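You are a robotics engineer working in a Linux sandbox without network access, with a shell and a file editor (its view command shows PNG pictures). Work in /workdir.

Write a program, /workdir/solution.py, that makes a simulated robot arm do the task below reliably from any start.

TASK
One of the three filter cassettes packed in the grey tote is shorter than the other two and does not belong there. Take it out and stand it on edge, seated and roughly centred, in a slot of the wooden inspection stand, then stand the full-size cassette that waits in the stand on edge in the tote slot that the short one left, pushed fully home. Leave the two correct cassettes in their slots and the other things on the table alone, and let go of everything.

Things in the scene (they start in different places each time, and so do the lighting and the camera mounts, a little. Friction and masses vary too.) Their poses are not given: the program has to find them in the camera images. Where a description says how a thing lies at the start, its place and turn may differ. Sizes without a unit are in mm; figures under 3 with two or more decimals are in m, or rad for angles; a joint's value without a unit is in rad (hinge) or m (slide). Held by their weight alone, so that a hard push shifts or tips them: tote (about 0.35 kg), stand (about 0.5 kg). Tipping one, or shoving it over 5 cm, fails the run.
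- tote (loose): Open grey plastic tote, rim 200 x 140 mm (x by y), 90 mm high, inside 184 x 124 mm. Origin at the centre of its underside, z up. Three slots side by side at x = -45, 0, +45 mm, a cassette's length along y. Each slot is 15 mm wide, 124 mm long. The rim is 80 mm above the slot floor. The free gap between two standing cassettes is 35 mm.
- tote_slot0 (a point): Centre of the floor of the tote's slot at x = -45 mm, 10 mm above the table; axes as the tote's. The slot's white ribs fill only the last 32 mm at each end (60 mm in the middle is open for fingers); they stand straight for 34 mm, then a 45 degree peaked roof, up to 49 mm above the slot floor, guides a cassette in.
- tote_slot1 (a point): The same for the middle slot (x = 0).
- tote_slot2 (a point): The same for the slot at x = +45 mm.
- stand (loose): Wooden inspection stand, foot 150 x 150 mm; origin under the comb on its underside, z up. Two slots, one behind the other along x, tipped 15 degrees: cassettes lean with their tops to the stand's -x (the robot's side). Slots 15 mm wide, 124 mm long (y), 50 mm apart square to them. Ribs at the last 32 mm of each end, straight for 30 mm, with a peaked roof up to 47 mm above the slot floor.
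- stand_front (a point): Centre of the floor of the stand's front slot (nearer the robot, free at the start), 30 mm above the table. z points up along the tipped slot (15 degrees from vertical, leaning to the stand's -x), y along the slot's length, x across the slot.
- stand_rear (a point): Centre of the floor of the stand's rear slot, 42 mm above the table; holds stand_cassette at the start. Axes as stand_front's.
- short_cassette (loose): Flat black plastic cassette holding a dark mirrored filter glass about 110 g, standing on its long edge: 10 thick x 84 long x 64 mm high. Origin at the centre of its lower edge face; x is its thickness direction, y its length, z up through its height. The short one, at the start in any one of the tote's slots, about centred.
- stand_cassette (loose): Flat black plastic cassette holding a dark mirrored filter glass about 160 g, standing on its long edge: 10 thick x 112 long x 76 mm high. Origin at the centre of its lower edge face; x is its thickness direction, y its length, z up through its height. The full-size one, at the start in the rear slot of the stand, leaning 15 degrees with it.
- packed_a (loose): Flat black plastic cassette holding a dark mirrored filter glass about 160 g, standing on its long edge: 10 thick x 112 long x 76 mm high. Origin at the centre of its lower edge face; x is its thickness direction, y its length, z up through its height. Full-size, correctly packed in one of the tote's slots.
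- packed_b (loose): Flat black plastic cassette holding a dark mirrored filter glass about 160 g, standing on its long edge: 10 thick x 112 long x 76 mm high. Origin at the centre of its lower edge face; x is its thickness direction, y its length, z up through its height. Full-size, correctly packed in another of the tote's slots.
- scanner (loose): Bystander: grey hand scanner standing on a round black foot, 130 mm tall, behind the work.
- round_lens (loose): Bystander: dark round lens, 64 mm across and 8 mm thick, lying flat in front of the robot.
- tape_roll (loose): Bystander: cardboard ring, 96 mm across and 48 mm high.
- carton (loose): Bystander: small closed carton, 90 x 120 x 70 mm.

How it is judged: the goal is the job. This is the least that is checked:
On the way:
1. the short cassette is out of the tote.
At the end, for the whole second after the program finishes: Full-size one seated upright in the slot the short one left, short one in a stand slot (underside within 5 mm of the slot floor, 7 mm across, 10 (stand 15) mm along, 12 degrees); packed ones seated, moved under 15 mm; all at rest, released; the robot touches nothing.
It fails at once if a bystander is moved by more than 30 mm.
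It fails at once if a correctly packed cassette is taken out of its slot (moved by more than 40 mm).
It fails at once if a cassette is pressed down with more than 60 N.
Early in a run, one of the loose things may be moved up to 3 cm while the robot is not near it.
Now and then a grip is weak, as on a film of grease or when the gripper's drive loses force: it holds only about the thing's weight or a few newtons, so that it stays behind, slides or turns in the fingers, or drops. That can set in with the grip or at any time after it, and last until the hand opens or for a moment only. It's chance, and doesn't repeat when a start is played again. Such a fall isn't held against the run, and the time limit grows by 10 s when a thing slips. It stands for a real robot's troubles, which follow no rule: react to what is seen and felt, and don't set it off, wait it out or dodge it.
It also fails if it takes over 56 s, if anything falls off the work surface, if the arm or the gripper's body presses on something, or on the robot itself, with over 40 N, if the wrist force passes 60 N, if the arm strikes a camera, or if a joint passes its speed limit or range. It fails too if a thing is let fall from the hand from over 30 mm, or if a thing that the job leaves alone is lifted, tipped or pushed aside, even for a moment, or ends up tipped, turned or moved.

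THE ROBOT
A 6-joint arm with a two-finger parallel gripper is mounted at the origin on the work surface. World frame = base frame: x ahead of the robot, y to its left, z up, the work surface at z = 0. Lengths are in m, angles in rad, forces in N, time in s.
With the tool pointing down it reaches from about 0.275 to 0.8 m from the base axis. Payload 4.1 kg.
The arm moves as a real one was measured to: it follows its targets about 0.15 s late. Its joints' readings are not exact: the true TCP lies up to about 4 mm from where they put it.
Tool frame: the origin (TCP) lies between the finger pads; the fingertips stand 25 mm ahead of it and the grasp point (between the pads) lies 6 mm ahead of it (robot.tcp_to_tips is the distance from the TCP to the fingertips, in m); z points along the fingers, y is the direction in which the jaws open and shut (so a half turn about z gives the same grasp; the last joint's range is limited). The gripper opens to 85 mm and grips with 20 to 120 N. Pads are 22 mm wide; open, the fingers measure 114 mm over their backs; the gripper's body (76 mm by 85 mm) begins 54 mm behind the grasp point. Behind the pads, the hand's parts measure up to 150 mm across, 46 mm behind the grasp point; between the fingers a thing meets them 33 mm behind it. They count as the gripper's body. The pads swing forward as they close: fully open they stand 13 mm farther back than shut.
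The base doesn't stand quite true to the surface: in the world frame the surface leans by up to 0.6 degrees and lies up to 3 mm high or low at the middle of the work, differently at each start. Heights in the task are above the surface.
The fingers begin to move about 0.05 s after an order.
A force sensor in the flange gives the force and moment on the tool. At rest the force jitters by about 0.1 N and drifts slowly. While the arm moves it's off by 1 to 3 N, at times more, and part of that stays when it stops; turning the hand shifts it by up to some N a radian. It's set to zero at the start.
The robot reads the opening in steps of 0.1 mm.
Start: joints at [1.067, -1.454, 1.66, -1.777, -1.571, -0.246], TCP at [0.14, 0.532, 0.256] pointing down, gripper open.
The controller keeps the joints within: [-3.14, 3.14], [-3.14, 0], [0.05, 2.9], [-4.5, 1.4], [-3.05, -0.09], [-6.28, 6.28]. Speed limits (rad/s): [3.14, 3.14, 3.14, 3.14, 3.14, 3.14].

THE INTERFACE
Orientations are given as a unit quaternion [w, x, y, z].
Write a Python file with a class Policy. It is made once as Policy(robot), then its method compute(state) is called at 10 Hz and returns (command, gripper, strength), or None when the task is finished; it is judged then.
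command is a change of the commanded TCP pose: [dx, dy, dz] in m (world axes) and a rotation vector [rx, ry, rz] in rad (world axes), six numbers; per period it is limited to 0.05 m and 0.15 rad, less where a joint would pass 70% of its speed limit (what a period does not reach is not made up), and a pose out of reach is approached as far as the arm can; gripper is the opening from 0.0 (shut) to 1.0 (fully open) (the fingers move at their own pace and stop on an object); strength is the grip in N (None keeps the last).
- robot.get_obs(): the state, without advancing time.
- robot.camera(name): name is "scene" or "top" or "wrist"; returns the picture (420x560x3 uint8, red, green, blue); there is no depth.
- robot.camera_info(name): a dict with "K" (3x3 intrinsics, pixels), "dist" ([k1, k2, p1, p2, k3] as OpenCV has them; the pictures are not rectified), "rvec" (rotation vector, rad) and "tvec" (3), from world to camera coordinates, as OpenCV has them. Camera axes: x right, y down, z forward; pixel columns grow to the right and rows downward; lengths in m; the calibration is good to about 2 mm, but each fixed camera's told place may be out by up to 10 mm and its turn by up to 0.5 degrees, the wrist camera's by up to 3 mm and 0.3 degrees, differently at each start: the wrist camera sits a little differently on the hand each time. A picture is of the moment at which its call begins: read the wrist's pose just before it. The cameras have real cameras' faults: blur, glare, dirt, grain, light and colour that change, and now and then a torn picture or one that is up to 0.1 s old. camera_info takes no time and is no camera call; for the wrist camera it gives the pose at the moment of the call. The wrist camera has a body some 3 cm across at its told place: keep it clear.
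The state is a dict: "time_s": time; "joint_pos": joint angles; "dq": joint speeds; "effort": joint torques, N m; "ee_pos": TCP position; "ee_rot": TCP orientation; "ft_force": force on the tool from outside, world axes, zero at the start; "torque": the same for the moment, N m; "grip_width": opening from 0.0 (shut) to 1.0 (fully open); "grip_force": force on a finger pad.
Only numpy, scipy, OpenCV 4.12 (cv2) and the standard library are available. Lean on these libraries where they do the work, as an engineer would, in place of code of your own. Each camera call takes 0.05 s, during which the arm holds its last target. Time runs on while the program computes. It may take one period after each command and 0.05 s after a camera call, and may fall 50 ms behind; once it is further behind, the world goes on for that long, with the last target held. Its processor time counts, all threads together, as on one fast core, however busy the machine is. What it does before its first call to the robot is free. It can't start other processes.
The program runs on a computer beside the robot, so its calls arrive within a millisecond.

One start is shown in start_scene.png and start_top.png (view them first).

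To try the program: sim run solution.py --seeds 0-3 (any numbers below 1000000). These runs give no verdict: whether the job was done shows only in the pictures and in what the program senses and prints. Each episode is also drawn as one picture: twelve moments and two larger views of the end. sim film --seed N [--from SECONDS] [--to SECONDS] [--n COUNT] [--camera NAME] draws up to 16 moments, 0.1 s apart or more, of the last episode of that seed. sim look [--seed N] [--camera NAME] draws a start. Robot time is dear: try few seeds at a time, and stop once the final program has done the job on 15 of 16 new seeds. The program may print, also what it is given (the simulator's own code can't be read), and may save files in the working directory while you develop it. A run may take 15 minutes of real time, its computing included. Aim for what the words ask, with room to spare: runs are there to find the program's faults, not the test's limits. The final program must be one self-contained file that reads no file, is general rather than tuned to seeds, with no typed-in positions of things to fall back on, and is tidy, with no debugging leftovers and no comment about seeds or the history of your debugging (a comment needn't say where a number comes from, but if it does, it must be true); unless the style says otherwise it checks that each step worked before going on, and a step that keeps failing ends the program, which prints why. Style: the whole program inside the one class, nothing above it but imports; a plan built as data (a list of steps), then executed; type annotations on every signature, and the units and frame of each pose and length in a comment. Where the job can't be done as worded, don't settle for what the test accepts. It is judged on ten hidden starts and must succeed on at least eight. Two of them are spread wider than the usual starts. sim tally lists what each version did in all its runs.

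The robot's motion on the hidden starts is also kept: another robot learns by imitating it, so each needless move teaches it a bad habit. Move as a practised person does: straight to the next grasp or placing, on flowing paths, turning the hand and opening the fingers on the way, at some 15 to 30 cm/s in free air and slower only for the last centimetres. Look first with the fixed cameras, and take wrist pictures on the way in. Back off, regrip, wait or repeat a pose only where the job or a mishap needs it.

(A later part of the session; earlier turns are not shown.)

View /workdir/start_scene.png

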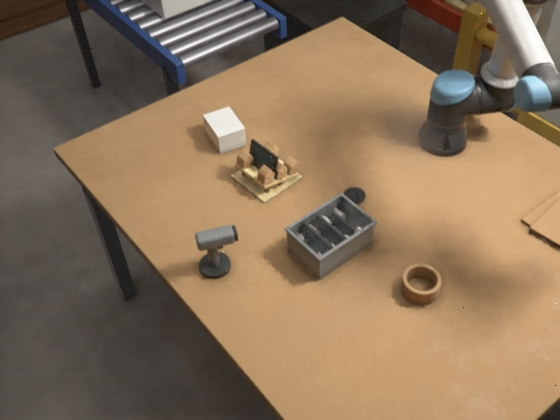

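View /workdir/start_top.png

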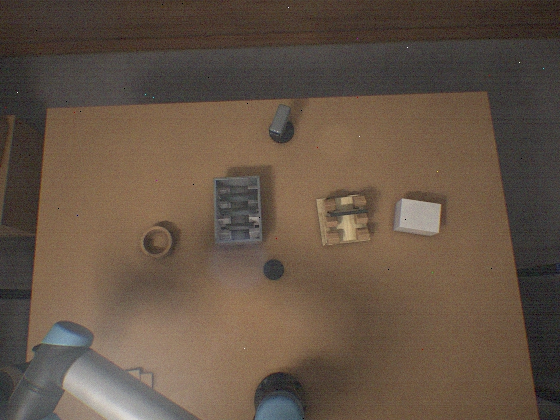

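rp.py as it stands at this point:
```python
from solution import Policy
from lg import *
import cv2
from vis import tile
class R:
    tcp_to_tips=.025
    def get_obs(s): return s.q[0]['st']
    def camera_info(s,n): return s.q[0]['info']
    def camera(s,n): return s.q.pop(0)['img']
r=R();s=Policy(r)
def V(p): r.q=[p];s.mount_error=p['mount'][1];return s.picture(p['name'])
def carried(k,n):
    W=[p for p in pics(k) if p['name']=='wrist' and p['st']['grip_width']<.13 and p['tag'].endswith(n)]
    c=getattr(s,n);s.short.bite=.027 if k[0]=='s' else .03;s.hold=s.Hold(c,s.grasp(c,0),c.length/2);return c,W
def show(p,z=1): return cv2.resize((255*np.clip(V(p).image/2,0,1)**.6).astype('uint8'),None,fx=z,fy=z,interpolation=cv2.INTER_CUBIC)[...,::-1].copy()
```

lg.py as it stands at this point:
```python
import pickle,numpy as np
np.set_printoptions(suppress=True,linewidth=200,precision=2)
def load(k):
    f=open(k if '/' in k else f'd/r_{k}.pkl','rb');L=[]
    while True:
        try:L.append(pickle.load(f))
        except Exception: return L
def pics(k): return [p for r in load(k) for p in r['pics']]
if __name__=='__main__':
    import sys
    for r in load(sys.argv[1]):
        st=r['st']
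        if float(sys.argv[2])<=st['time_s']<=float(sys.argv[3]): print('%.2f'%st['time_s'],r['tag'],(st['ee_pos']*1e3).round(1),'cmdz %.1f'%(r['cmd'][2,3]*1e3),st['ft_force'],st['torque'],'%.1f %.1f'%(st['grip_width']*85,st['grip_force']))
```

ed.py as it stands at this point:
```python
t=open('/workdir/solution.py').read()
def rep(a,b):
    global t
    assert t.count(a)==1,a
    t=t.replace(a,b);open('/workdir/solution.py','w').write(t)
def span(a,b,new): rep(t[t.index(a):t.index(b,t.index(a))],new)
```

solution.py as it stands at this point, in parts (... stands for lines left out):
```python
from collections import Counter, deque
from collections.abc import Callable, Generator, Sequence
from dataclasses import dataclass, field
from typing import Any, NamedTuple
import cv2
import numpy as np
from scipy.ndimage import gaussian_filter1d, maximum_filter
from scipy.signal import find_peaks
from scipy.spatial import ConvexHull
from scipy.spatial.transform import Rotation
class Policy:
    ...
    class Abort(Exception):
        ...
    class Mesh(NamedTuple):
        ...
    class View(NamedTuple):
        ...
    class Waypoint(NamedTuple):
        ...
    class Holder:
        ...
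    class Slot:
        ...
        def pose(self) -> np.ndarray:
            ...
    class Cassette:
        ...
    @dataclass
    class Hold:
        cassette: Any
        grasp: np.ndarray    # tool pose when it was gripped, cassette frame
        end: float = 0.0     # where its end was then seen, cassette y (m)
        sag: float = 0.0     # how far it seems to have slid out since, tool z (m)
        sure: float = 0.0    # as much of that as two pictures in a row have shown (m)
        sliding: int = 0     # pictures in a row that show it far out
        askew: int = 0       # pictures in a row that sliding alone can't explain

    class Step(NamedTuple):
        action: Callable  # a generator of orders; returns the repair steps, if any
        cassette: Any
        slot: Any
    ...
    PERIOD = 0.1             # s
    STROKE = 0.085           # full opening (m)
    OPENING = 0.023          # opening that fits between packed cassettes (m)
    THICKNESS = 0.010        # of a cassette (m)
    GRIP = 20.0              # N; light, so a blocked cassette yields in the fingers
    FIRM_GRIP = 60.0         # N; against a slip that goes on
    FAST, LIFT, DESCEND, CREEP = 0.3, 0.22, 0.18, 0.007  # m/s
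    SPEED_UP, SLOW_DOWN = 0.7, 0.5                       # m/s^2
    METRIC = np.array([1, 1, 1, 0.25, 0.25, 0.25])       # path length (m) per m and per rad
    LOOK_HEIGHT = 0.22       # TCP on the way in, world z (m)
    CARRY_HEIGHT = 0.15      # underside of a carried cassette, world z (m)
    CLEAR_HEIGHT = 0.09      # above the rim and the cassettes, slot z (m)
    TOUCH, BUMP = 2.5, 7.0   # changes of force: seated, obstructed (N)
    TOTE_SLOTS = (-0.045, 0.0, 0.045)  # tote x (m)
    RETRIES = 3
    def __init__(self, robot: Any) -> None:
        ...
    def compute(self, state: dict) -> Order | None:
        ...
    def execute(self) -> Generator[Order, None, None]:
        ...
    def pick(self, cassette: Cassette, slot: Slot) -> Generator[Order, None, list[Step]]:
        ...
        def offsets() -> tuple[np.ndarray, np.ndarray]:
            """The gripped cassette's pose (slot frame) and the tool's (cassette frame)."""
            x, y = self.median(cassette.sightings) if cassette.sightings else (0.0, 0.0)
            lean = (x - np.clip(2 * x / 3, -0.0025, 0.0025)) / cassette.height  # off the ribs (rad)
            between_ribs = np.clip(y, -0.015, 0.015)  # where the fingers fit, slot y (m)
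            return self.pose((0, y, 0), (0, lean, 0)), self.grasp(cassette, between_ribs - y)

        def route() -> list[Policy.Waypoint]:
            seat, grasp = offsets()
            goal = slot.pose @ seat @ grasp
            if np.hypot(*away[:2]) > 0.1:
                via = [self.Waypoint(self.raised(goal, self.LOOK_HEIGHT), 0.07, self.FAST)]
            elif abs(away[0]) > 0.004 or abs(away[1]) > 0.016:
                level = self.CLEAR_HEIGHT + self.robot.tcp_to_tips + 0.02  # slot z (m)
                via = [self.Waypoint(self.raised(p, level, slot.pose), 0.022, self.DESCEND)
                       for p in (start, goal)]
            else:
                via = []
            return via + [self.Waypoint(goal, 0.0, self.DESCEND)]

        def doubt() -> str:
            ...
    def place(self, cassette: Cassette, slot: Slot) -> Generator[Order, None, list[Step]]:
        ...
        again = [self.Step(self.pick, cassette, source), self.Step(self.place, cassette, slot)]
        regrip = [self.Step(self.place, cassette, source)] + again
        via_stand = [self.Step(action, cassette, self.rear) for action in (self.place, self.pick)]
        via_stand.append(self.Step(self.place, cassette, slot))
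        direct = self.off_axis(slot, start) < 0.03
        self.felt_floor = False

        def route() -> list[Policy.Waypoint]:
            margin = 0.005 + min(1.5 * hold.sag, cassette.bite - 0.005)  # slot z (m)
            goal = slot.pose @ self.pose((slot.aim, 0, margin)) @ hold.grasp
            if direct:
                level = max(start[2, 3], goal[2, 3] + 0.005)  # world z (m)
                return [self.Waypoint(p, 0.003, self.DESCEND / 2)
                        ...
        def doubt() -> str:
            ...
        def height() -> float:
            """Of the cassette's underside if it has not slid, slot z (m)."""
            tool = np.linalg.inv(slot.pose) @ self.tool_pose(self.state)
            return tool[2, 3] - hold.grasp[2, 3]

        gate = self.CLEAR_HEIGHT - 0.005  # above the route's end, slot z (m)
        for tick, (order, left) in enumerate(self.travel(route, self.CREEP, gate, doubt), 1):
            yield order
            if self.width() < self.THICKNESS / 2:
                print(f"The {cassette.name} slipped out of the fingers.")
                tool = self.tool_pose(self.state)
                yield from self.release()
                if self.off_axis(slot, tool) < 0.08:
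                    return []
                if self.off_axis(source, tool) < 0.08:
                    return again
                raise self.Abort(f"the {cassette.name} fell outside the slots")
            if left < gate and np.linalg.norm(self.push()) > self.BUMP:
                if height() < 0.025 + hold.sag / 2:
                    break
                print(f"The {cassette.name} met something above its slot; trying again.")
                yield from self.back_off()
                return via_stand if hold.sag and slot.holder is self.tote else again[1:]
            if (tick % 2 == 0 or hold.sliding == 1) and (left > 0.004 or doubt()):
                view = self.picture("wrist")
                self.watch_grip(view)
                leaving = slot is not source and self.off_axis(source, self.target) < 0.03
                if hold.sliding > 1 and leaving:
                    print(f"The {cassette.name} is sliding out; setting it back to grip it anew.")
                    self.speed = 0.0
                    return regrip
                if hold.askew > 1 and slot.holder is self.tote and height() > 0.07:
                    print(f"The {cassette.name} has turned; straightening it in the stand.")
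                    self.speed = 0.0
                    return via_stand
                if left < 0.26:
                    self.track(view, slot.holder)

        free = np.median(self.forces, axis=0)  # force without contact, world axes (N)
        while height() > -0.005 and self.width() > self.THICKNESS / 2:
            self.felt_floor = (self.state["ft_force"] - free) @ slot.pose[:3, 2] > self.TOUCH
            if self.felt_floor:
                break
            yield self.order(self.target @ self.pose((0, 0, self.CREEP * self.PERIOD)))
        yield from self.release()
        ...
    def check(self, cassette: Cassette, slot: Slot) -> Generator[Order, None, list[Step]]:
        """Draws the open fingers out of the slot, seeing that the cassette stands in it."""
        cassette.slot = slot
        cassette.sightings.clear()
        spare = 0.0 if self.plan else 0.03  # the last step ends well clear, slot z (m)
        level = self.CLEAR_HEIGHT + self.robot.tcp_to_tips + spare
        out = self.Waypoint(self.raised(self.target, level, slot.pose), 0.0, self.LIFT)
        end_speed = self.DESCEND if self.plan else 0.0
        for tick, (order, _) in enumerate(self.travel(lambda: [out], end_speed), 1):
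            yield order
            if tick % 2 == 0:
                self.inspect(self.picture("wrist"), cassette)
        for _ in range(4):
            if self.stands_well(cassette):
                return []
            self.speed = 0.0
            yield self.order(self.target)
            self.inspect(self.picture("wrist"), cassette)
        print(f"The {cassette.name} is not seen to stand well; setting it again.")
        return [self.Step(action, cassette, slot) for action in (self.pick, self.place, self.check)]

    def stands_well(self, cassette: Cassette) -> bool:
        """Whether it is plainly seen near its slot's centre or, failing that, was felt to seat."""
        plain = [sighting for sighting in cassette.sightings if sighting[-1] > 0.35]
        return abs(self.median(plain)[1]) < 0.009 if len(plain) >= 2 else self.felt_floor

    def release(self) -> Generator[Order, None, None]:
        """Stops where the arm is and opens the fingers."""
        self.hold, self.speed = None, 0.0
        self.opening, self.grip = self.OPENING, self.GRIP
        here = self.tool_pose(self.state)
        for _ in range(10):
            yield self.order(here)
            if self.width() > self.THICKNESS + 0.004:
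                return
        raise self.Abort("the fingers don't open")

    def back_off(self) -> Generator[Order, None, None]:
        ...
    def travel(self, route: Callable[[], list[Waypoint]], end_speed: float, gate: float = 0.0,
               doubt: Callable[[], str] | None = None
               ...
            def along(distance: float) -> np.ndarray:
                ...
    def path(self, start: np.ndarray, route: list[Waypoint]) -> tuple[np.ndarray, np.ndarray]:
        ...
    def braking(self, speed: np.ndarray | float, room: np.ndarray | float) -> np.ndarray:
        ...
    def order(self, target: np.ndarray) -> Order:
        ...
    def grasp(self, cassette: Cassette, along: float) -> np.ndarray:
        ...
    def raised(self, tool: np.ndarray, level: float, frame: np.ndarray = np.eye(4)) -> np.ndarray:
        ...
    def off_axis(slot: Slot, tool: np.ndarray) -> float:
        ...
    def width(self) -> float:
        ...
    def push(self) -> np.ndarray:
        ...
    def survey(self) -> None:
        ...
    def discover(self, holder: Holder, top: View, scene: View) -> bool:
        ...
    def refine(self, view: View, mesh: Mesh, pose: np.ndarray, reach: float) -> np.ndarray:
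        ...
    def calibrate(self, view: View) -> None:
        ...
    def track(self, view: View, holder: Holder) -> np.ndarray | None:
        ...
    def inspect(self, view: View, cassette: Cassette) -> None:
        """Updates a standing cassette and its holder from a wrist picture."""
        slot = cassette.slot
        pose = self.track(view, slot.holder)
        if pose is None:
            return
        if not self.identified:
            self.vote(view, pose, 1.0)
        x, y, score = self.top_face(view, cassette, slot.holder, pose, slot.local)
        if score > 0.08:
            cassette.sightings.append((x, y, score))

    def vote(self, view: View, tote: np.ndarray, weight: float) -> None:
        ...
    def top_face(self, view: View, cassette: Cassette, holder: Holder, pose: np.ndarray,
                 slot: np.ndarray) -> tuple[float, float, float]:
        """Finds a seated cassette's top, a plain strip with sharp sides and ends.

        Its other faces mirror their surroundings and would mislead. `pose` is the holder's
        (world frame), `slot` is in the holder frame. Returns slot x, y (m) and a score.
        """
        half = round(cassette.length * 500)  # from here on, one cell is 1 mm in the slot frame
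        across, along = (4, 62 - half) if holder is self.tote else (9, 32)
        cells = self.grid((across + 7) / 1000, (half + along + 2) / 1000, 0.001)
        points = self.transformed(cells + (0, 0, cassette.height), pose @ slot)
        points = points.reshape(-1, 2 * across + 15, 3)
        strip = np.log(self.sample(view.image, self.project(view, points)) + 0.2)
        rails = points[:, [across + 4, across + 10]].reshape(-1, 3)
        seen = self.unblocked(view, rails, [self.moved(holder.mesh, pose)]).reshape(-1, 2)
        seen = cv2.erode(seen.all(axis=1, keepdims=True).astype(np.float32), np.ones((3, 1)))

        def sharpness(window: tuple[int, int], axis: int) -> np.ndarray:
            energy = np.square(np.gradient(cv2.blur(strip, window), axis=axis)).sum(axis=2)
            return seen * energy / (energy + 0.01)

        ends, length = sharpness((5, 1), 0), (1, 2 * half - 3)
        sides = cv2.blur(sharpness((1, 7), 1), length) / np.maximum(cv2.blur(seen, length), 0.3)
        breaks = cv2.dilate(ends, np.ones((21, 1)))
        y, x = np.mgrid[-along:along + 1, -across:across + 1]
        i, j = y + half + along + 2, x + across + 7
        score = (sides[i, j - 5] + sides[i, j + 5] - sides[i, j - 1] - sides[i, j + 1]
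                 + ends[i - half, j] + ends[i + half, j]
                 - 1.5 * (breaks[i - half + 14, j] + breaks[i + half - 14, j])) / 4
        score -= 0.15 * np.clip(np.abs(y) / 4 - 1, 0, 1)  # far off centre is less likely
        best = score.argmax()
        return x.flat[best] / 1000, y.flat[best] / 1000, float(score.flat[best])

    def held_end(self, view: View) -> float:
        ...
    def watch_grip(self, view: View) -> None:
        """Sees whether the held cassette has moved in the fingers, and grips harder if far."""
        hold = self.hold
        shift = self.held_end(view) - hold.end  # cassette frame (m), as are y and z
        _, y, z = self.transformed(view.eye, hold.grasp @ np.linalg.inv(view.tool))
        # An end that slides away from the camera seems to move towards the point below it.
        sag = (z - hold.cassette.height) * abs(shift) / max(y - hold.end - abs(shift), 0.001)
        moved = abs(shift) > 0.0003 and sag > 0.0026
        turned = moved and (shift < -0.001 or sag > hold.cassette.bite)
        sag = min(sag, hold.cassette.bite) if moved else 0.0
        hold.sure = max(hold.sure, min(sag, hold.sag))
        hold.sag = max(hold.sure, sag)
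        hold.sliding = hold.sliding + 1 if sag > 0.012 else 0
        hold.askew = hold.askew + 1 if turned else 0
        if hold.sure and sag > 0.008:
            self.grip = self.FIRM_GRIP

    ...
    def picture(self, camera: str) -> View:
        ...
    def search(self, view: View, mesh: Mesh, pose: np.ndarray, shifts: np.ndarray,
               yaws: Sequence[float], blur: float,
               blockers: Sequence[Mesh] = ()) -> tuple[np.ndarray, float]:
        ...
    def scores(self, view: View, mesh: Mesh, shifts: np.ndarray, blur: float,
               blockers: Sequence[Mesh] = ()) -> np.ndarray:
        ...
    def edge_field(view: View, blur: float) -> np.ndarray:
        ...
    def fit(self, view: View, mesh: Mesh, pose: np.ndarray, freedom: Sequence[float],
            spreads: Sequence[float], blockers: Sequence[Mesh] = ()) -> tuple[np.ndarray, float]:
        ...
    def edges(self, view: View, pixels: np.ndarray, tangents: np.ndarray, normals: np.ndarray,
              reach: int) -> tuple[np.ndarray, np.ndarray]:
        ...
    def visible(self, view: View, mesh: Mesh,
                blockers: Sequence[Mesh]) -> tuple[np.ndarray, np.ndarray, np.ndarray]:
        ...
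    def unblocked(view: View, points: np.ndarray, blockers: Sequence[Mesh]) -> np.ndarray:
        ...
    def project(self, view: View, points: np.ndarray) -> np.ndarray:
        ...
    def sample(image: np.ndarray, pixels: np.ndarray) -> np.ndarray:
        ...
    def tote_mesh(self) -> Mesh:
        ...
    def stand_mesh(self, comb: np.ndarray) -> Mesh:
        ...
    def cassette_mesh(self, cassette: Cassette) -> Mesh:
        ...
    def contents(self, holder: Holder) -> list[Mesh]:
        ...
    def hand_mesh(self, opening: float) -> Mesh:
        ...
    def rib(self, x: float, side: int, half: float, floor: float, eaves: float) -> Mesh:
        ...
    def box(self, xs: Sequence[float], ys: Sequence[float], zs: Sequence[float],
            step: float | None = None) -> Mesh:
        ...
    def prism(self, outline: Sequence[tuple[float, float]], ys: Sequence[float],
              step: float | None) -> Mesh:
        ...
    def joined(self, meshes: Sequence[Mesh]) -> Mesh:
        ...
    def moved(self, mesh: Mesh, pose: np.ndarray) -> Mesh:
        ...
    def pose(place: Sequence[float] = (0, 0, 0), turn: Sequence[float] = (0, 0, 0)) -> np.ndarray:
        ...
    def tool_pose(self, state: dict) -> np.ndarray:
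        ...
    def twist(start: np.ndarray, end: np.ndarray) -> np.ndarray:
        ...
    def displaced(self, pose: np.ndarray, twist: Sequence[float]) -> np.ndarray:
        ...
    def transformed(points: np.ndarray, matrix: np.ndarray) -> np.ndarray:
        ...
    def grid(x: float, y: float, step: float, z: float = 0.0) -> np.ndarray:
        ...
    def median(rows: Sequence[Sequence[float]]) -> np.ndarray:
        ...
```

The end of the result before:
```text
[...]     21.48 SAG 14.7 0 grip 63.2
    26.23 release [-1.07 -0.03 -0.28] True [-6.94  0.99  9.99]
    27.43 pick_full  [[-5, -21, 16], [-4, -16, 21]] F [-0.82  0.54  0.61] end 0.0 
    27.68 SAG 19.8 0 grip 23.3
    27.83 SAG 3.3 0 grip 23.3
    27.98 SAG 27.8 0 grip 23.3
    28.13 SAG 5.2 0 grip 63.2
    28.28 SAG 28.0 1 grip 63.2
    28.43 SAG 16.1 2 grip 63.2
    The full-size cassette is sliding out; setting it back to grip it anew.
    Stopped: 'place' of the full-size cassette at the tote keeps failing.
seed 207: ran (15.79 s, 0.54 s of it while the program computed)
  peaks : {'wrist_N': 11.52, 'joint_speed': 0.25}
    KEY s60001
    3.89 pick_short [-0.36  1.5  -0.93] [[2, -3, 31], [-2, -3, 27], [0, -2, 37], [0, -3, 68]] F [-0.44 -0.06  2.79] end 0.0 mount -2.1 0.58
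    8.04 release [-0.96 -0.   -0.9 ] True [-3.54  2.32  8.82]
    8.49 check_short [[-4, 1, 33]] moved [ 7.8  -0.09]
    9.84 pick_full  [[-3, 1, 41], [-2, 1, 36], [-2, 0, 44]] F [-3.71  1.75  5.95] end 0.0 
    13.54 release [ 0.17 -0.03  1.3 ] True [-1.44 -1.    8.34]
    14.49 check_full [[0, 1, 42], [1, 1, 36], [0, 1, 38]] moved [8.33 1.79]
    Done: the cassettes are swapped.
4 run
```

```bash
cd /workdir; echo s36641 s18439 s35400 s44671 s83156 s70175 s77136 s60001 >> keys; cat > t17.py <<'E'
from rp import *
P=[p for p in pics('s77136') if p['name']=='wrist'];T=np.array([p['st']['time_s'] for p in P]);I=[]
for t in (3.3,3.7,4.43,6,9.6,10,10.53,11.03,12.2,12.5,12.98,13.48,13.73,20.83,21.23):
    p=P[abs(T-t).argmin()];im=show(p,2)[190:690,370:750].copy();cv2.putText(im,'%.2f m%.0f'%(p['st']['time_s'],p['img'][:240].mean()),(5,20),0,.6,(0,255,0),2);I.append(im)
tile(I,5)
E
python3 t17.py; python3 lg.py s77136 10.3 11.4;python3 lg.py s18439 3.8 4.6
```

View /workdir/v.png

```text
10.33 pick_full [ 632.  -129.2  109.6] cmdz 106.7 [0.11 0.04 0.19] [-0.09  0.44 -0.02] 23.0 0.0
10.43 pick_full [ 632.6 -129.1  107.5] cmdz 106.7 [ 0.47 -0.11  0.  ] [-0.1   0.43 -0.01] 17.1 0.0
10.53 place_full [ 632.9 -129.1  107. ] cmdz 113.4 [-3.36  0.87  4.4 ] [0.16 1.18 0.09] 9.7 26.0
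10.68 place_full [ 632.6 -129.1  107.3] cmdz 126.9 [ 0.88 -0.06 -2.57] [-0.1   0.38 -0.02] 9.7 25.0
10.78 place_full [ 631.2 -129.3  111.6] cmdz 147.1 [ 0.57 -0.54 -2.44] [-0.15  0.52 -0.02] 9.8 10.2
10.93 place_full [ 627.6 -130.3  125.1] cmdz 168.2 [ 1.56 -0.27 -1.2 ] [-0.12  0.43 -0.02] 9.8 5.6
11.03 place_full [ 623.6 -131.2  139.6] cmdz 200.8 [ 0.16  0.01 -1.17] [-0.13  0.46 -0.02] 9.5 7.8
11.18 place_full [ 616.7 -132.7  165. ] cmdz 165.0 [ 0.33 -0.16 -1.22] [-0.14  0.44 -0.04] 0.0 0.0
11.28 place_full [ 612.6 -133.   183.2] cmdz 165.0 [-0.74 -0.45  5.54] [-0.07  0.39 -0.  ] 5.9 0.0
11.38 pick_full [ 614.4 -132.8  175.7] cmdz 158.3 [ 0.68  0.06 -0.76] [-0.09  0.46 -0.02] 20.7 0.0
3.80 pick_short [522.2 197.6  73.5] cmdz 72.2 [-0.44 -0.02  0.17] [-0.    0.02  0.  ] 23.0 0.0
3.90 pick_short [522.2 197.6  72.5] cmdz 72.2 [-0.4   0.07  0.25] [-0.   -0.01 -0.  ] 17.1 0.0
4.00 place_short [522.3 197.6  72.4] cmdz 79.2 [-1.22 -0.06  3.2 ] [-0.08  0.25 -0.01] 9.6 24.4
4.15 place_short [522.1 197.6  72.8] cmdz 93.2 [-0.33  0.29 -1.37] [-0.02 -0.   -0.  ] 9.6 23.9
4.25 place_short [522.  197.6  77.4] cmdz 115.3 [-0.21  0.86 -1.33] [-0.01  0.01 -0.  ] 9.9 3.2
4.40 place_short [522.1 197.6  91.5] cmdz 137.3 [-0.82  0.63 -1.9 ] [-0.01 -0.   -0.01] 9.9 1.7
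4.50 place_short [522.1 197.6 107.1] cmdz 107.1 [-0.4   0.8  -0.08] [-0.01 -0.01 -0.01] 4.8 0.0
4.60 place_short [522.9 197.7 123. ] cmdz 107.1 [-0.86  0.4   4.36] [-0.01 -0.04  0.  ] 6.1 0.0
```

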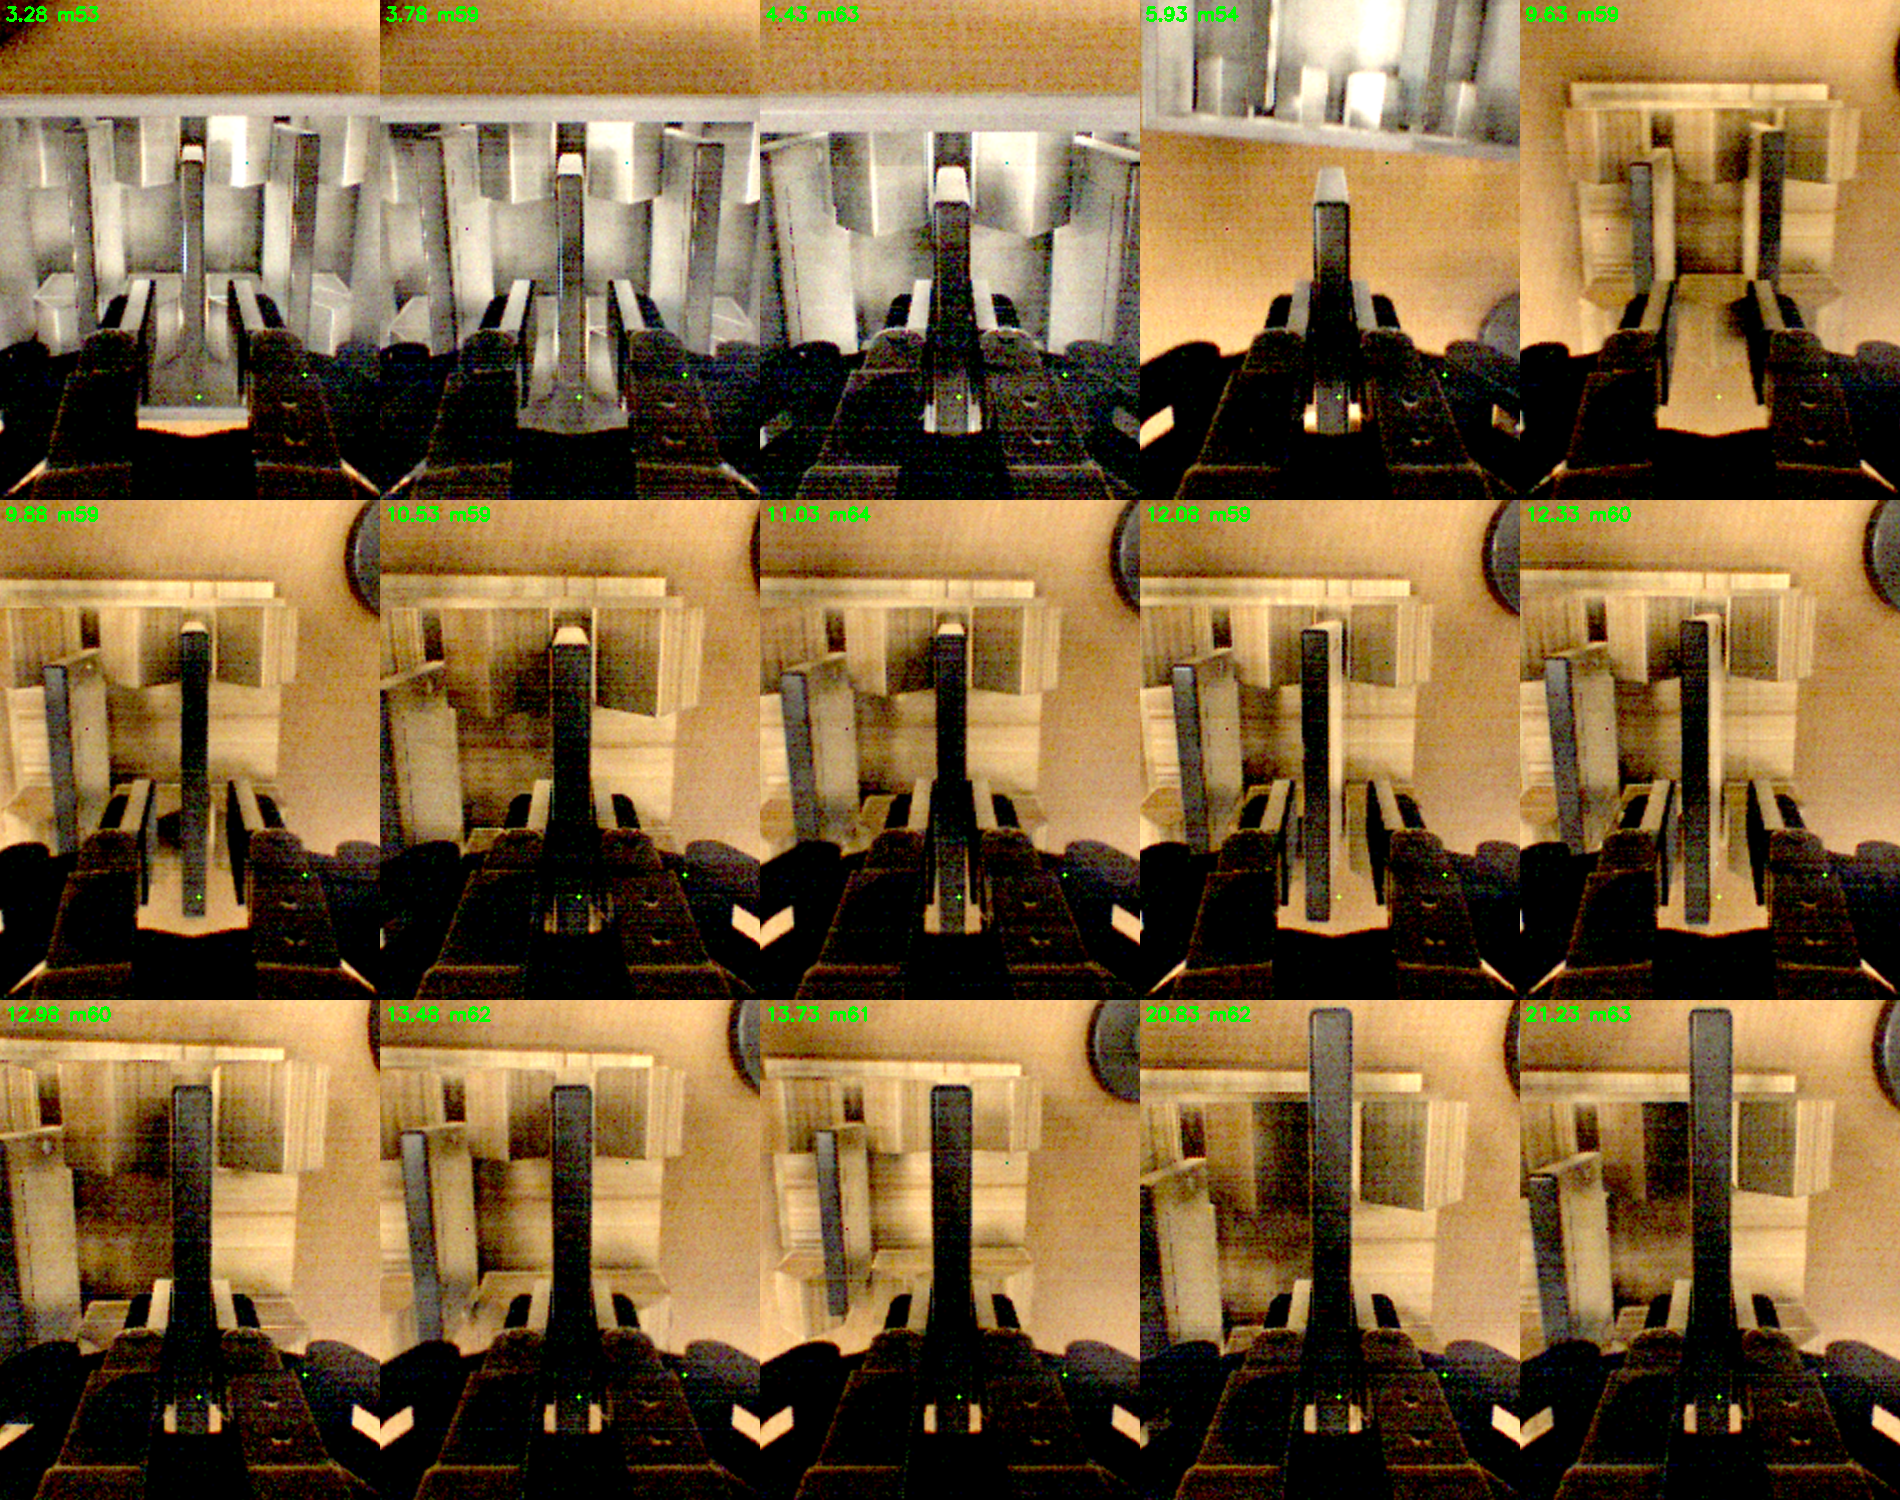

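```bash
cd /workdir; cat > b1.py <<'E'
from rp import *
import pickle
rng=np.random.default_rng(0);D=[]
def noisy(p):
    im=p['img'].astype(np.float32);m=im[:240].mean()
    n=cv2.GaussianBlur(rng.normal(0,1,im.shape).astype(np.float32),(0,0),.6)*.22+rng.normal(0,.025,(420,1,1))
    return dict(p,img=np.clip(im+n*m,0,255).astype('uint8'))
def strip(v,c,h,T,sl):
    half=round(c.length*500);across,along=(4,62-half) if h is s.tote else(9,32)
    pts=s.transformed(s.grid((across+7)/1e3,(half+along+6)/1e3,.001)+(0,0,c.height),T@sl).reshape(-1,2*across+15,3)
    seen=s.unblocked(v,pts[:,[across+4,across+10]].reshape(-1,3),[s.moved(h.mesh,T)]).reshape(-1,2)
    return s.sample(v.image,s.project(v,pts)),cv2.erode(seen.all(1,keepdims=True).astype('float32'),np.ones((3,1))),half,across,along
for k in open('keys').read().split():
  if k[0]!='s': continue
  P=pics(k)
  for n,h in(('short',s.tote),('full',s.stand)):
    c,W=carried(k,n);g=W[0];T=g['at'][h.name];sl=s.rear.local if n=='full' else s.tote_slots[g['slot']]
    v=V(g);y=((np.linalg.inv(T@sl)@v.tool)[1,3]+s.held_end(v)-c.length/2)*1e3;s.hold=None
    s.short.slot=s.odd_slot if n=='short' else s.front;s.odd_slot.local=s.tote_slots[g['slot']]
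    for p in (P[:2] if n=='short' else [])+[p for p in P if p['tag']=='pick_'+n and p['st']['time_s']<g['st']['time_s']]:
        h.pose=h.centre=T;h.fixes.clear();X=s.track(V(p),h) if p['name']=='wrist' else s.refine(V(p),h.mesh,T,.04)
        if X is None: continue
        for nz,q in enumerate((p,noisy(p))):
            v=V(q);D.append(dict(k=k,n=n,nz=nz,cam=p['name'],y=y,slot=g['slot'],own=strip(v,c,h,X,sl),all=[strip(v,cc,h,X,t) for t in s.tote_slots for cc in(s.short,s.full)] if n=='short' else None))
pickle.dump(D,open('d/bench.pkl','wb'));print(len(D))
E
python3 b1.py; cat > b2.py <<'E'
import pickle,numpy as np,cv2,itertools
from multiprocessing import Pool
from scipy.ndimage import gaussian_filter1d as gf
np.set_printoptions(precision=2,suppress=True,linewidth=200);cv2.setNumThreads(1)
D=pickle.load(open('d/bench.pkl','rb'))
def tf(im,seen,half,across,along,off,sig,c,kn,wb,chroma,pen):
    st=np.log(im+off);m=st.mean(2,keepdims=True);st=m+chroma*(st-m)
    e=np.square(gf(cv2.blur(st,(5,1)),sig,axis=0,order=1)).sum(2);f=np.square(np.gradient(cv2.blur(st,(1,7)),axis=1)).sum(2)
    fl=c*c+kn*np.median(e)
    ends=seen*e/(e+fl);L=(1,2*half-3);sides=cv2.blur(seen*f/(f+fl),L)/np.maximum(cv2.blur(seen,L),.3)
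    br=cv2.dilate(ends,np.ones((21,1)));y,x=np.mgrid[-along:along+1,-across:across+1];i,j=y+half+along+6,x+across+7
    sc=(sides[i,j-5]+sides[i,j+5]-sides[i,j-1]-sides[i,j+1]+ends[i-half,j]+ends[i+half,j]-wb*(br[i-half+14,j]+br[i+half-14,j]))/4-pen*np.clip(abs(y)/4-1,0,1)
    b=sc.argmax();return x.flat[b],y.flat[b],sc.flat[b]
def ev(p):
    out=[]
    for nz in(0,1):
        E=np.array([(r[1]-d['y'],r[2]) for d in D if d['nz']==nz and d['cam']=='wrist' for r in[tf(*d['own'],*p)]]);M={}
        for d in D:
            if d['nz']==nz and d['all']:
                a=np.array([tf(*x,*p)[2] for x in d['all']]).reshape(3,2);M.setdefault((d['k'],d['slot'],d['cam']=='wrist'),[]).append(a[:,0]-a[:,1])
        mg=lambda w:np.array([(v:=np.sum(a,0))[k[1]]-np.delete(v,k[1]).max() for k,a in M.items() if k[2]==w])
        out+=[(abs(E[:,0])>3.2).sum(),np.minimum(abs(E[:,0]),3).mean(),np.quantile(E[:,1],.05),mg(1).min(),mg(1).mean(),mg(0).min(),mg(0).mean()]
    return p,np.array(out)
if __name__=='__main__':
    G=[(.2,.6,.1,0,1.5,1,.15)]+[(o,sg,c,kn,wb,.4,.15) for (o,c) in((.2,.05),(.5,.03),(.5,.06)) for sg in(.7,1.2) for kn in(5,20) for wb in(1,1.5)]
    for p,o in Pool(4).imap(ev,G): print(p,o[:7],o[7:])
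E
OPENBLAS_NUM_THREADS=1 python3 b2.py
```

```text
336
(0.2, 0.6, 0.1, 0, 1.5, 1, 0.15) [5.   0.75 0.12 1.04 2.4  0.25 0.87] [38.    1.41 -0.09  0.16  0.79 -0.12  0.45]
(0.2, 0.7, 0.05, 5, 1, 0.4, 0.15) [5.   0.75 0.23 1.5  2.05 0.4  0.91] [9.   0.86 0.1  0.53 1.32 0.12 0.59]
(0.2, 0.7, 0.05, 5, 1.5, 0.4, 0.15) [5.   0.76 0.16 1.81 2.48 0.21 0.97] [16.    0.98  0.03  0.52  1.5   0.06  0.58]
(0.2, 0.7, 0.05, 20, 1, 0.4, 0.15) [4.   0.7  0.24 1.28 2.1  0.36 0.83] [8.   0.8  0.07 0.39 1.33 0.13 0.49]
(0.2, 0.7, 0.05, 20, 1.5, 0.4, 0.15) [4.   0.7  0.23 1.55 2.53 0.24 0.89] [9.   0.82 0.04 0.4  1.56 0.1  0.5 ]
(0.2, 1.2, 0.05, 5, 1, 0.4, 0.15) [5.   0.9  0.23 1.34 1.95 0.44 0.9 ] [15.    0.99  0.11  0.62  1.43  0.13  0.61]
(0.2, 1.2, 0.05, 5, 1.5, 0.4, 0.15) [6.   0.94 0.19 1.56 2.34 0.26 0.96] [17.    1.06  0.07  0.63  1.66  0.08  0.61]
(0.2, 1.2, 0.05, 20, 1, 0.4, 0.15) [5.   0.83 0.21 1.12 1.89 0.38 0.82] [12.    0.95  0.11  0.51  1.37  0.13  0.52]
(0.2, 1.2, 0.05, 20, 1.5, 0.4, 0.15) [4.   0.84 0.21 1.27 2.28 0.34 0.87] [13.    0.99  0.08  0.55  1.61  0.12  0.53]
(0.5, 0.7, 0.03, 5, 1, 0.4, 0.15) [4.   0.75 0.24 1.53 2.07 0.45 0.92] [9.   0.84 0.09 0.63 1.31 0.18 0.6 ]
(0.5, 0.7, 0.03, 5, 1.5, 0.4, 0.15) [4.   0.77 0.19 1.84 2.51 0.25 0.98] [13.    0.93  0.02  0.66  1.5   0.13  0.6 ]
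(0.5, 0.7, 0.03, 20, 1, 0.4, 0.15) [3.   0.71 0.24 1.3  2.11 0.39 0.85] [7.   0.79 0.09 0.43 1.36 0.18 0.51]
(0.5, 0.7, 0.03, 20, 1.5, 0.4, 0.15) [3.   0.7  0.24 1.57 2.55 0.27 0.91] [8.   0.78 0.05 0.46 1.59 0.16 0.52]
(0.5, 1.2, 0.03, 5, 1, 0.4, 0.15) [6.   0.94 0.22 1.34 1.95 0.45 0.91] [14.    0.98  0.12  0.68  1.43  0.17  0.62]
(0.5, 1.2, 0.03, 5, 1.5, 0.4, 0.15) [6.   0.95 0.19 1.58 2.36 0.27 0.98] [15.    1.01  0.07  0.74  1.67  0.15  0.63]
(0.5, 1.2, 0.03, 20, 1, 0.4, 0.15) [5.   0.85 0.21 1.13 1.89 0.38 0.83] [11.    0.91  0.11  0.55  1.39  0.17  0.53]
(0.5, 1.2, 0.03, 20, 1.5, 0.4, 0.15) [5.   0.86 0.2  1.33 2.29 0.37 0.89] [13.    0.95  0.1   0.61  1.65  0.17  0.55]
(0.5, 0.7, 0.06, 5, 1, 0.4, 0.15) [3.   0.71 0.24 1.34 2.11 0.41 0.85] [7.   0.8  0.1  0.63 1.37 0.18 0.59]
(0.5, 0.7, 0.06, 5, 1.5, 0.4, 0.15) [4.   0.74 0.2  1.63 2.55 0.28 0.92] [11.    0.87  0.03  0.67  1.57  0.15  0.6 ]
(0.5, 0.7, 0.06, 20, 1, 0.4, 0.15) [3.   0.7  0.23 1.17 2.06 0.37 0.77] [7.   0.79 0.08 0.41 1.35 0.18 0.48]
(0.5, 0.7, 0.06, 20, 1.5, 0.4, 0.15) [3.   0.7  0.22 1.42 2.48 0.32 0.83] [8.   0.78 0.05 0.43 1.58 0.16 0.49]
(0.5, 1.2, 0.06, 5, 1, 0.4, 0.15) [7.   0.91 0.23 1.15 1.92 0.39 0.83] [15.    0.98  0.13  0.68  1.47  0.18  0.61]
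(0.5, 1.2, 0.06, 5, 1.5, 0.4, 0.15) [6.   0.89 0.22 1.36 2.32 0.37 0.9 ] [14.    0.99  0.07  0.74  1.73  0.19  0.63]
(0.5, 1.2, 0.06, 20, 1, 0.4, 0.15) [7.   0.86 0.21 0.95 1.8  0.35 0.74] [11.    0.92  0.11  0.52  1.35  0.16  0.5 ]
(0.5, 1.2, 0.06, 20, 1.5, 0.4, 0.15) [6.   0.85 0.19 1.14 2.18 0.36 0.8 ] [12.    0.93  0.1   0.57  1.61  0.16  0.52]
```

```bash
cd /workdir; python3 - <<'E'
from ed import *
rep("        strip = np.log(self.sample(view.image, self.project(view, points)) + 0.2)\n","""        strip = np.log(self.sample(view.image, self.project(view, points)) + 0.5)
        strip = 0.4 * strip + 0.6 * strip.mean(axis=2, keepdims=True)  # colour is grainier
""")
span("\n        def sharpness","        breaks =",'''        ends = np.square(gaussian_filter1d(cv2.blur(strip, (5, 1)), 0.7, 0, order=1)).sum(axis=2)
        sides = np.square(np.gradient(cv2.blur(strip, (1, 7)), axis=1)).sum(axis=2)
        grain = 0.0025 + 12 * np.median(ends)
        ends, sides = (seen * energy / (energy + grain) for energy in (ends, sides))
        window = (1, 2 * half - 3)
        sides = cv2.blur(sides, window) / np.maximum(cv2.blur(seen, window), 0.3)
''')
rep("- 1.5 * (breaks","- 1.2 * (breaks")
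rep("if score > 0.08:","if score > 0.12:")
rep("cassette.sightings.append((x, y, score))","cassette.sightings.append((x, y, score))")
rep("sighting[-1] > 0.35","sighting[-1] > 0.4")
span("            lean = (x","        def route()",'''            top = x - np.clip(x / 2, -0.0025, 0.0025)  # eased off the ribs, slot x (m)
            lean = 1.2 * (x - np.clip(x, -0.003, 0.003)) / cassette.height  # beyond its play (rad)
            between_ribs = np.clip(y, -0.015, 0.015)  # where the fingers fit, slot y (m)
            return (self.pose((top - lean * cassette.height, y, 0), (0, lean, 0)),
                    self.grasp(cassette, between_ribs - y))

''')
rep('''            if tick % 2 == 0:
                self.inspect''','''            if tick % 2:
                self.inspect''')
rep('''                yield from self.release()
''','''                yield from self.release(self.target)
''')
rep("        yield from self.release()\n","        yield from self.release(self.tool_pose(self.state))\n")
rep('''def release(self) -> Generator[Order, None, None]:
        """Stops where the arm is and opens the fingers."""''','''def release(self, here: np.ndarray) -> Generator[Order, None, None]:
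        """Stops at a tool pose (world frame) and opens the fingers."""''')
rep("        here = self.tool_pose(self.state)\n","")
rep("max(y - hold.end - abs(shift), 0.001)","max(y - hold.end - abs(shift), 0.006)")
rep("        hold.sliding = hold.sliding + 1 if sag > 0.012 else 0","        weak = self.state[\"grip_force\"] < self.GRIP / 2\n        hold.sliding = hold.sliding + 1 if sag > (0.004 if weak else 0.012) else 0")
rep("that show it far out","that show it on its way out")
E
cat > t18.py <<'E'
from rp import *
import sys
src=open('b1.py').read();exec(src[:src.index('def strip')])
M=[]
def tr(f,e,a):
    if e=='return' and f.f_code.co_name=='held_end': M.append(f.f_locals['best'])
    if e=='return' and f.f_code.co_name=='track' and 'support' in f.f_locals: M.append((f.f_locals['score'],f.f_locals['support']))
def m(f,*a): sys.setprofile(tr);o=f(*a);sys.setprofile(None);return M[-1]
for k in open('keys').read().split():
  o=[]
  for n in('short','full'):
    c,W=carried(k,n);W=[p for p in W if p['st']['grip_width']>.1 and(k!='s77136' or p['st']['time_s']<11)];s.hold.end=s.held_end(V(W[0]))
    a=[m(s.held_end,V(p)) for p in W];s.hold.end-=.02;o+=[a[0],min(a),m(s.held_end,V(W[0])),m(s.held_end,V(noisy(W[0])))]
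  print(k,np.array(o)*10)
s.hold=None;s.identified=True;s.short.slot=s.front
for p in pics('s77136'):
    if p['tag']=='pick_full' and p['st']['grip_width']>.2:
        s.stand.pose=s.stand.centre=p['at']['stand'];a=m(s.inspect,V(p),s.full);print('%.1f'%p['st']['time_s'],np.array(s.full.sightings[-1])*[1e3,1e3,1],np.array(a),np.array(m(s.track,V(noisy(p)),s.stand)))
E
python3 t18.py; python3 - <<'E'
from b2 import *
for d in D:
    if d['cam']=='wrist':
        r=tf(*d['own'],.5,.7,.05,12,1.2,.4,.15)
        if abs(r[1]-d['y'])>3.2: print(d['k'],d['n'],d['nz'],np.array(r),round(d['y'],1),d['own'][1].mean())
E
```

```text
76710 [7.22 2.61 0.03 0.49 4.66 2.98 0.04 0.65]
66949 [ 8.93  4.64  0.44  2.79 15.47  8.94  0.17  0.47]
92199 [7.2  1.9  0.02 0.54 5.99 2.3  0.03 0.59]
72416 [12.82  5.74  0.06  1.69 16.36  8.06  0.14  3.  ]
03344 [12.25  3.65  0.06  2.24 11.66  6.81  0.04  0.38]
20971 [11.55  6.69  0.2   3.34 18.42  8.39  0.4   3.52]
01614 [2.27 0.99 0.15 2.91 6.94 4.56 0.4  0.69]
70700 [10.36  6.33  0.15  0.36 11.66  1.99  0.15  3.17]
78560 [11.58  8.68  0.21  3.38 16.06 11.37  0.2   2.63]
26208 [6.58 2.96 0.05 0.28 8.26 2.82 0.03 0.57]
75411 [7.8  2.58 0.01 0.48 7.82 5.07 0.01 0.22]
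s10382 [6.52 0.58 0.13 0.35 9.09 2.2  0.14 0.96]
s36781 [32.71  3.02  0.01  0.44 29.59  7.36  0.02  0.65]
s78657 [7.97 4.49 0.04 0.69 9.02 0.05 0.03 0.42]
s07379 [12.07  6.24  0.83  0.55 12.43  7.65  0.23  0.52]
s41514 [29.69 10.38  0.07  0.87 34.88 20.29  0.03  0.82]
s55740 [17.59  4.38  0.1   0.32 20.1   8.74  0.11  0.44]
s67214 [15.27  9.92  0.19  1.88 18.78 17.34  0.07  0.52]
s55686 [10.84  4.86  0.11  0.33  8.99  5.31  0.01  0.35]
s59693 [6.73 2.7  0.05 0.52 6.35 3.81 0.09 1.67]
s46676 [10.73  3.79  0.13  0.69 16.48  9.46  0.07  2.03]
s36641 [7.16 4.43 0.05 0.41 9.29 3.06 0.17 0.55]
s18439 [17.55  3.44  0.27  0.51 20.15 13.43  0.07  0.64]
s35400 [5.31 3.45 0.01 0.34 5.85 3.44 0.03 0.39]
s44671 [ 7.86  5.93  0.07  0.44 13.08  6.53  0.07  0.76]
s83156 [15.59  8.94  0.14  0.61 31.82 13.17  0.07  0.44]
s70175 [14.76  8.51  0.18  0.76 17.12  9.1   0.06  1.3 ]
s77136 [21.92 13.19  2.27  1.49 22.73 22.73  1.83  1.62]
s60001 [9.31 5.28 0.53 0.37 8.82 6.8  0.08 0.39]
9.4 [-4.   -1.    0.39] [0.39 0.61] [0.15 0.61]
9.6 [-4.  -2.   0.5] [0.41 0.63] [0.15 0.65]
9.9 [-3.   -1.    0.46] [0.4  0.63] [0.17 0.65]
11.6 [-7.   -1.    0.39] [0.29 0.63] [0.12 0.56]
11.8 [-7.  -2.   0.4] [0.34 0.66] [0.14 0.39]
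12.1 [-7.   -1.    0.53] [0.34 0.67] [0.13 0.66]
12.3 [-7.  -2.   0.5] [0.33 0.67] [0.14 0.4 ]
19.9 [-7.   -4.    0.37] [0.31 0.71] [0.15 0.69]
20.2 [-7.   -1.    0.41] [0.32 0.73] [0.17 0.72]
26.5 [ -5.   -16.     0.29] [0.28 0.65] [0.16 0.68]
26.8 [ -5.  -16.    0.3] [0.29 0.67] [0.15 0.7 ]
s07379 short 0 [-2.  13.   0.1] -0.3 0.03649635
s07379 short 1 [-4.   13.    0.03] -0.3 0.03649635
s41514 short 0 [-1.    5.    0.13] -2.3 0.0729927
s41514 short 1 [-2.    5.    0.04] -2.3 0.0729927
s55740 short 1 [ 2.   -1.    0.08] 2.3 0.49635038
s59693 short 0 [-4. -4.  0.] 1.2 0.00729927
s59693 short 1 [-4. -4.  0.] 1.2 0.00729927
s36641 short 1 [ 4.   4.  -0.1] 0.1 0.810219
s35400 short 1 [0.   4.   0.18] 0.4 0.29927006
s83156 full 1 [  7.   -20.     0.38] 1.3 0.5767196
s60001 full 1 [8.   7.   0.28] -0.2 0.5714286
```

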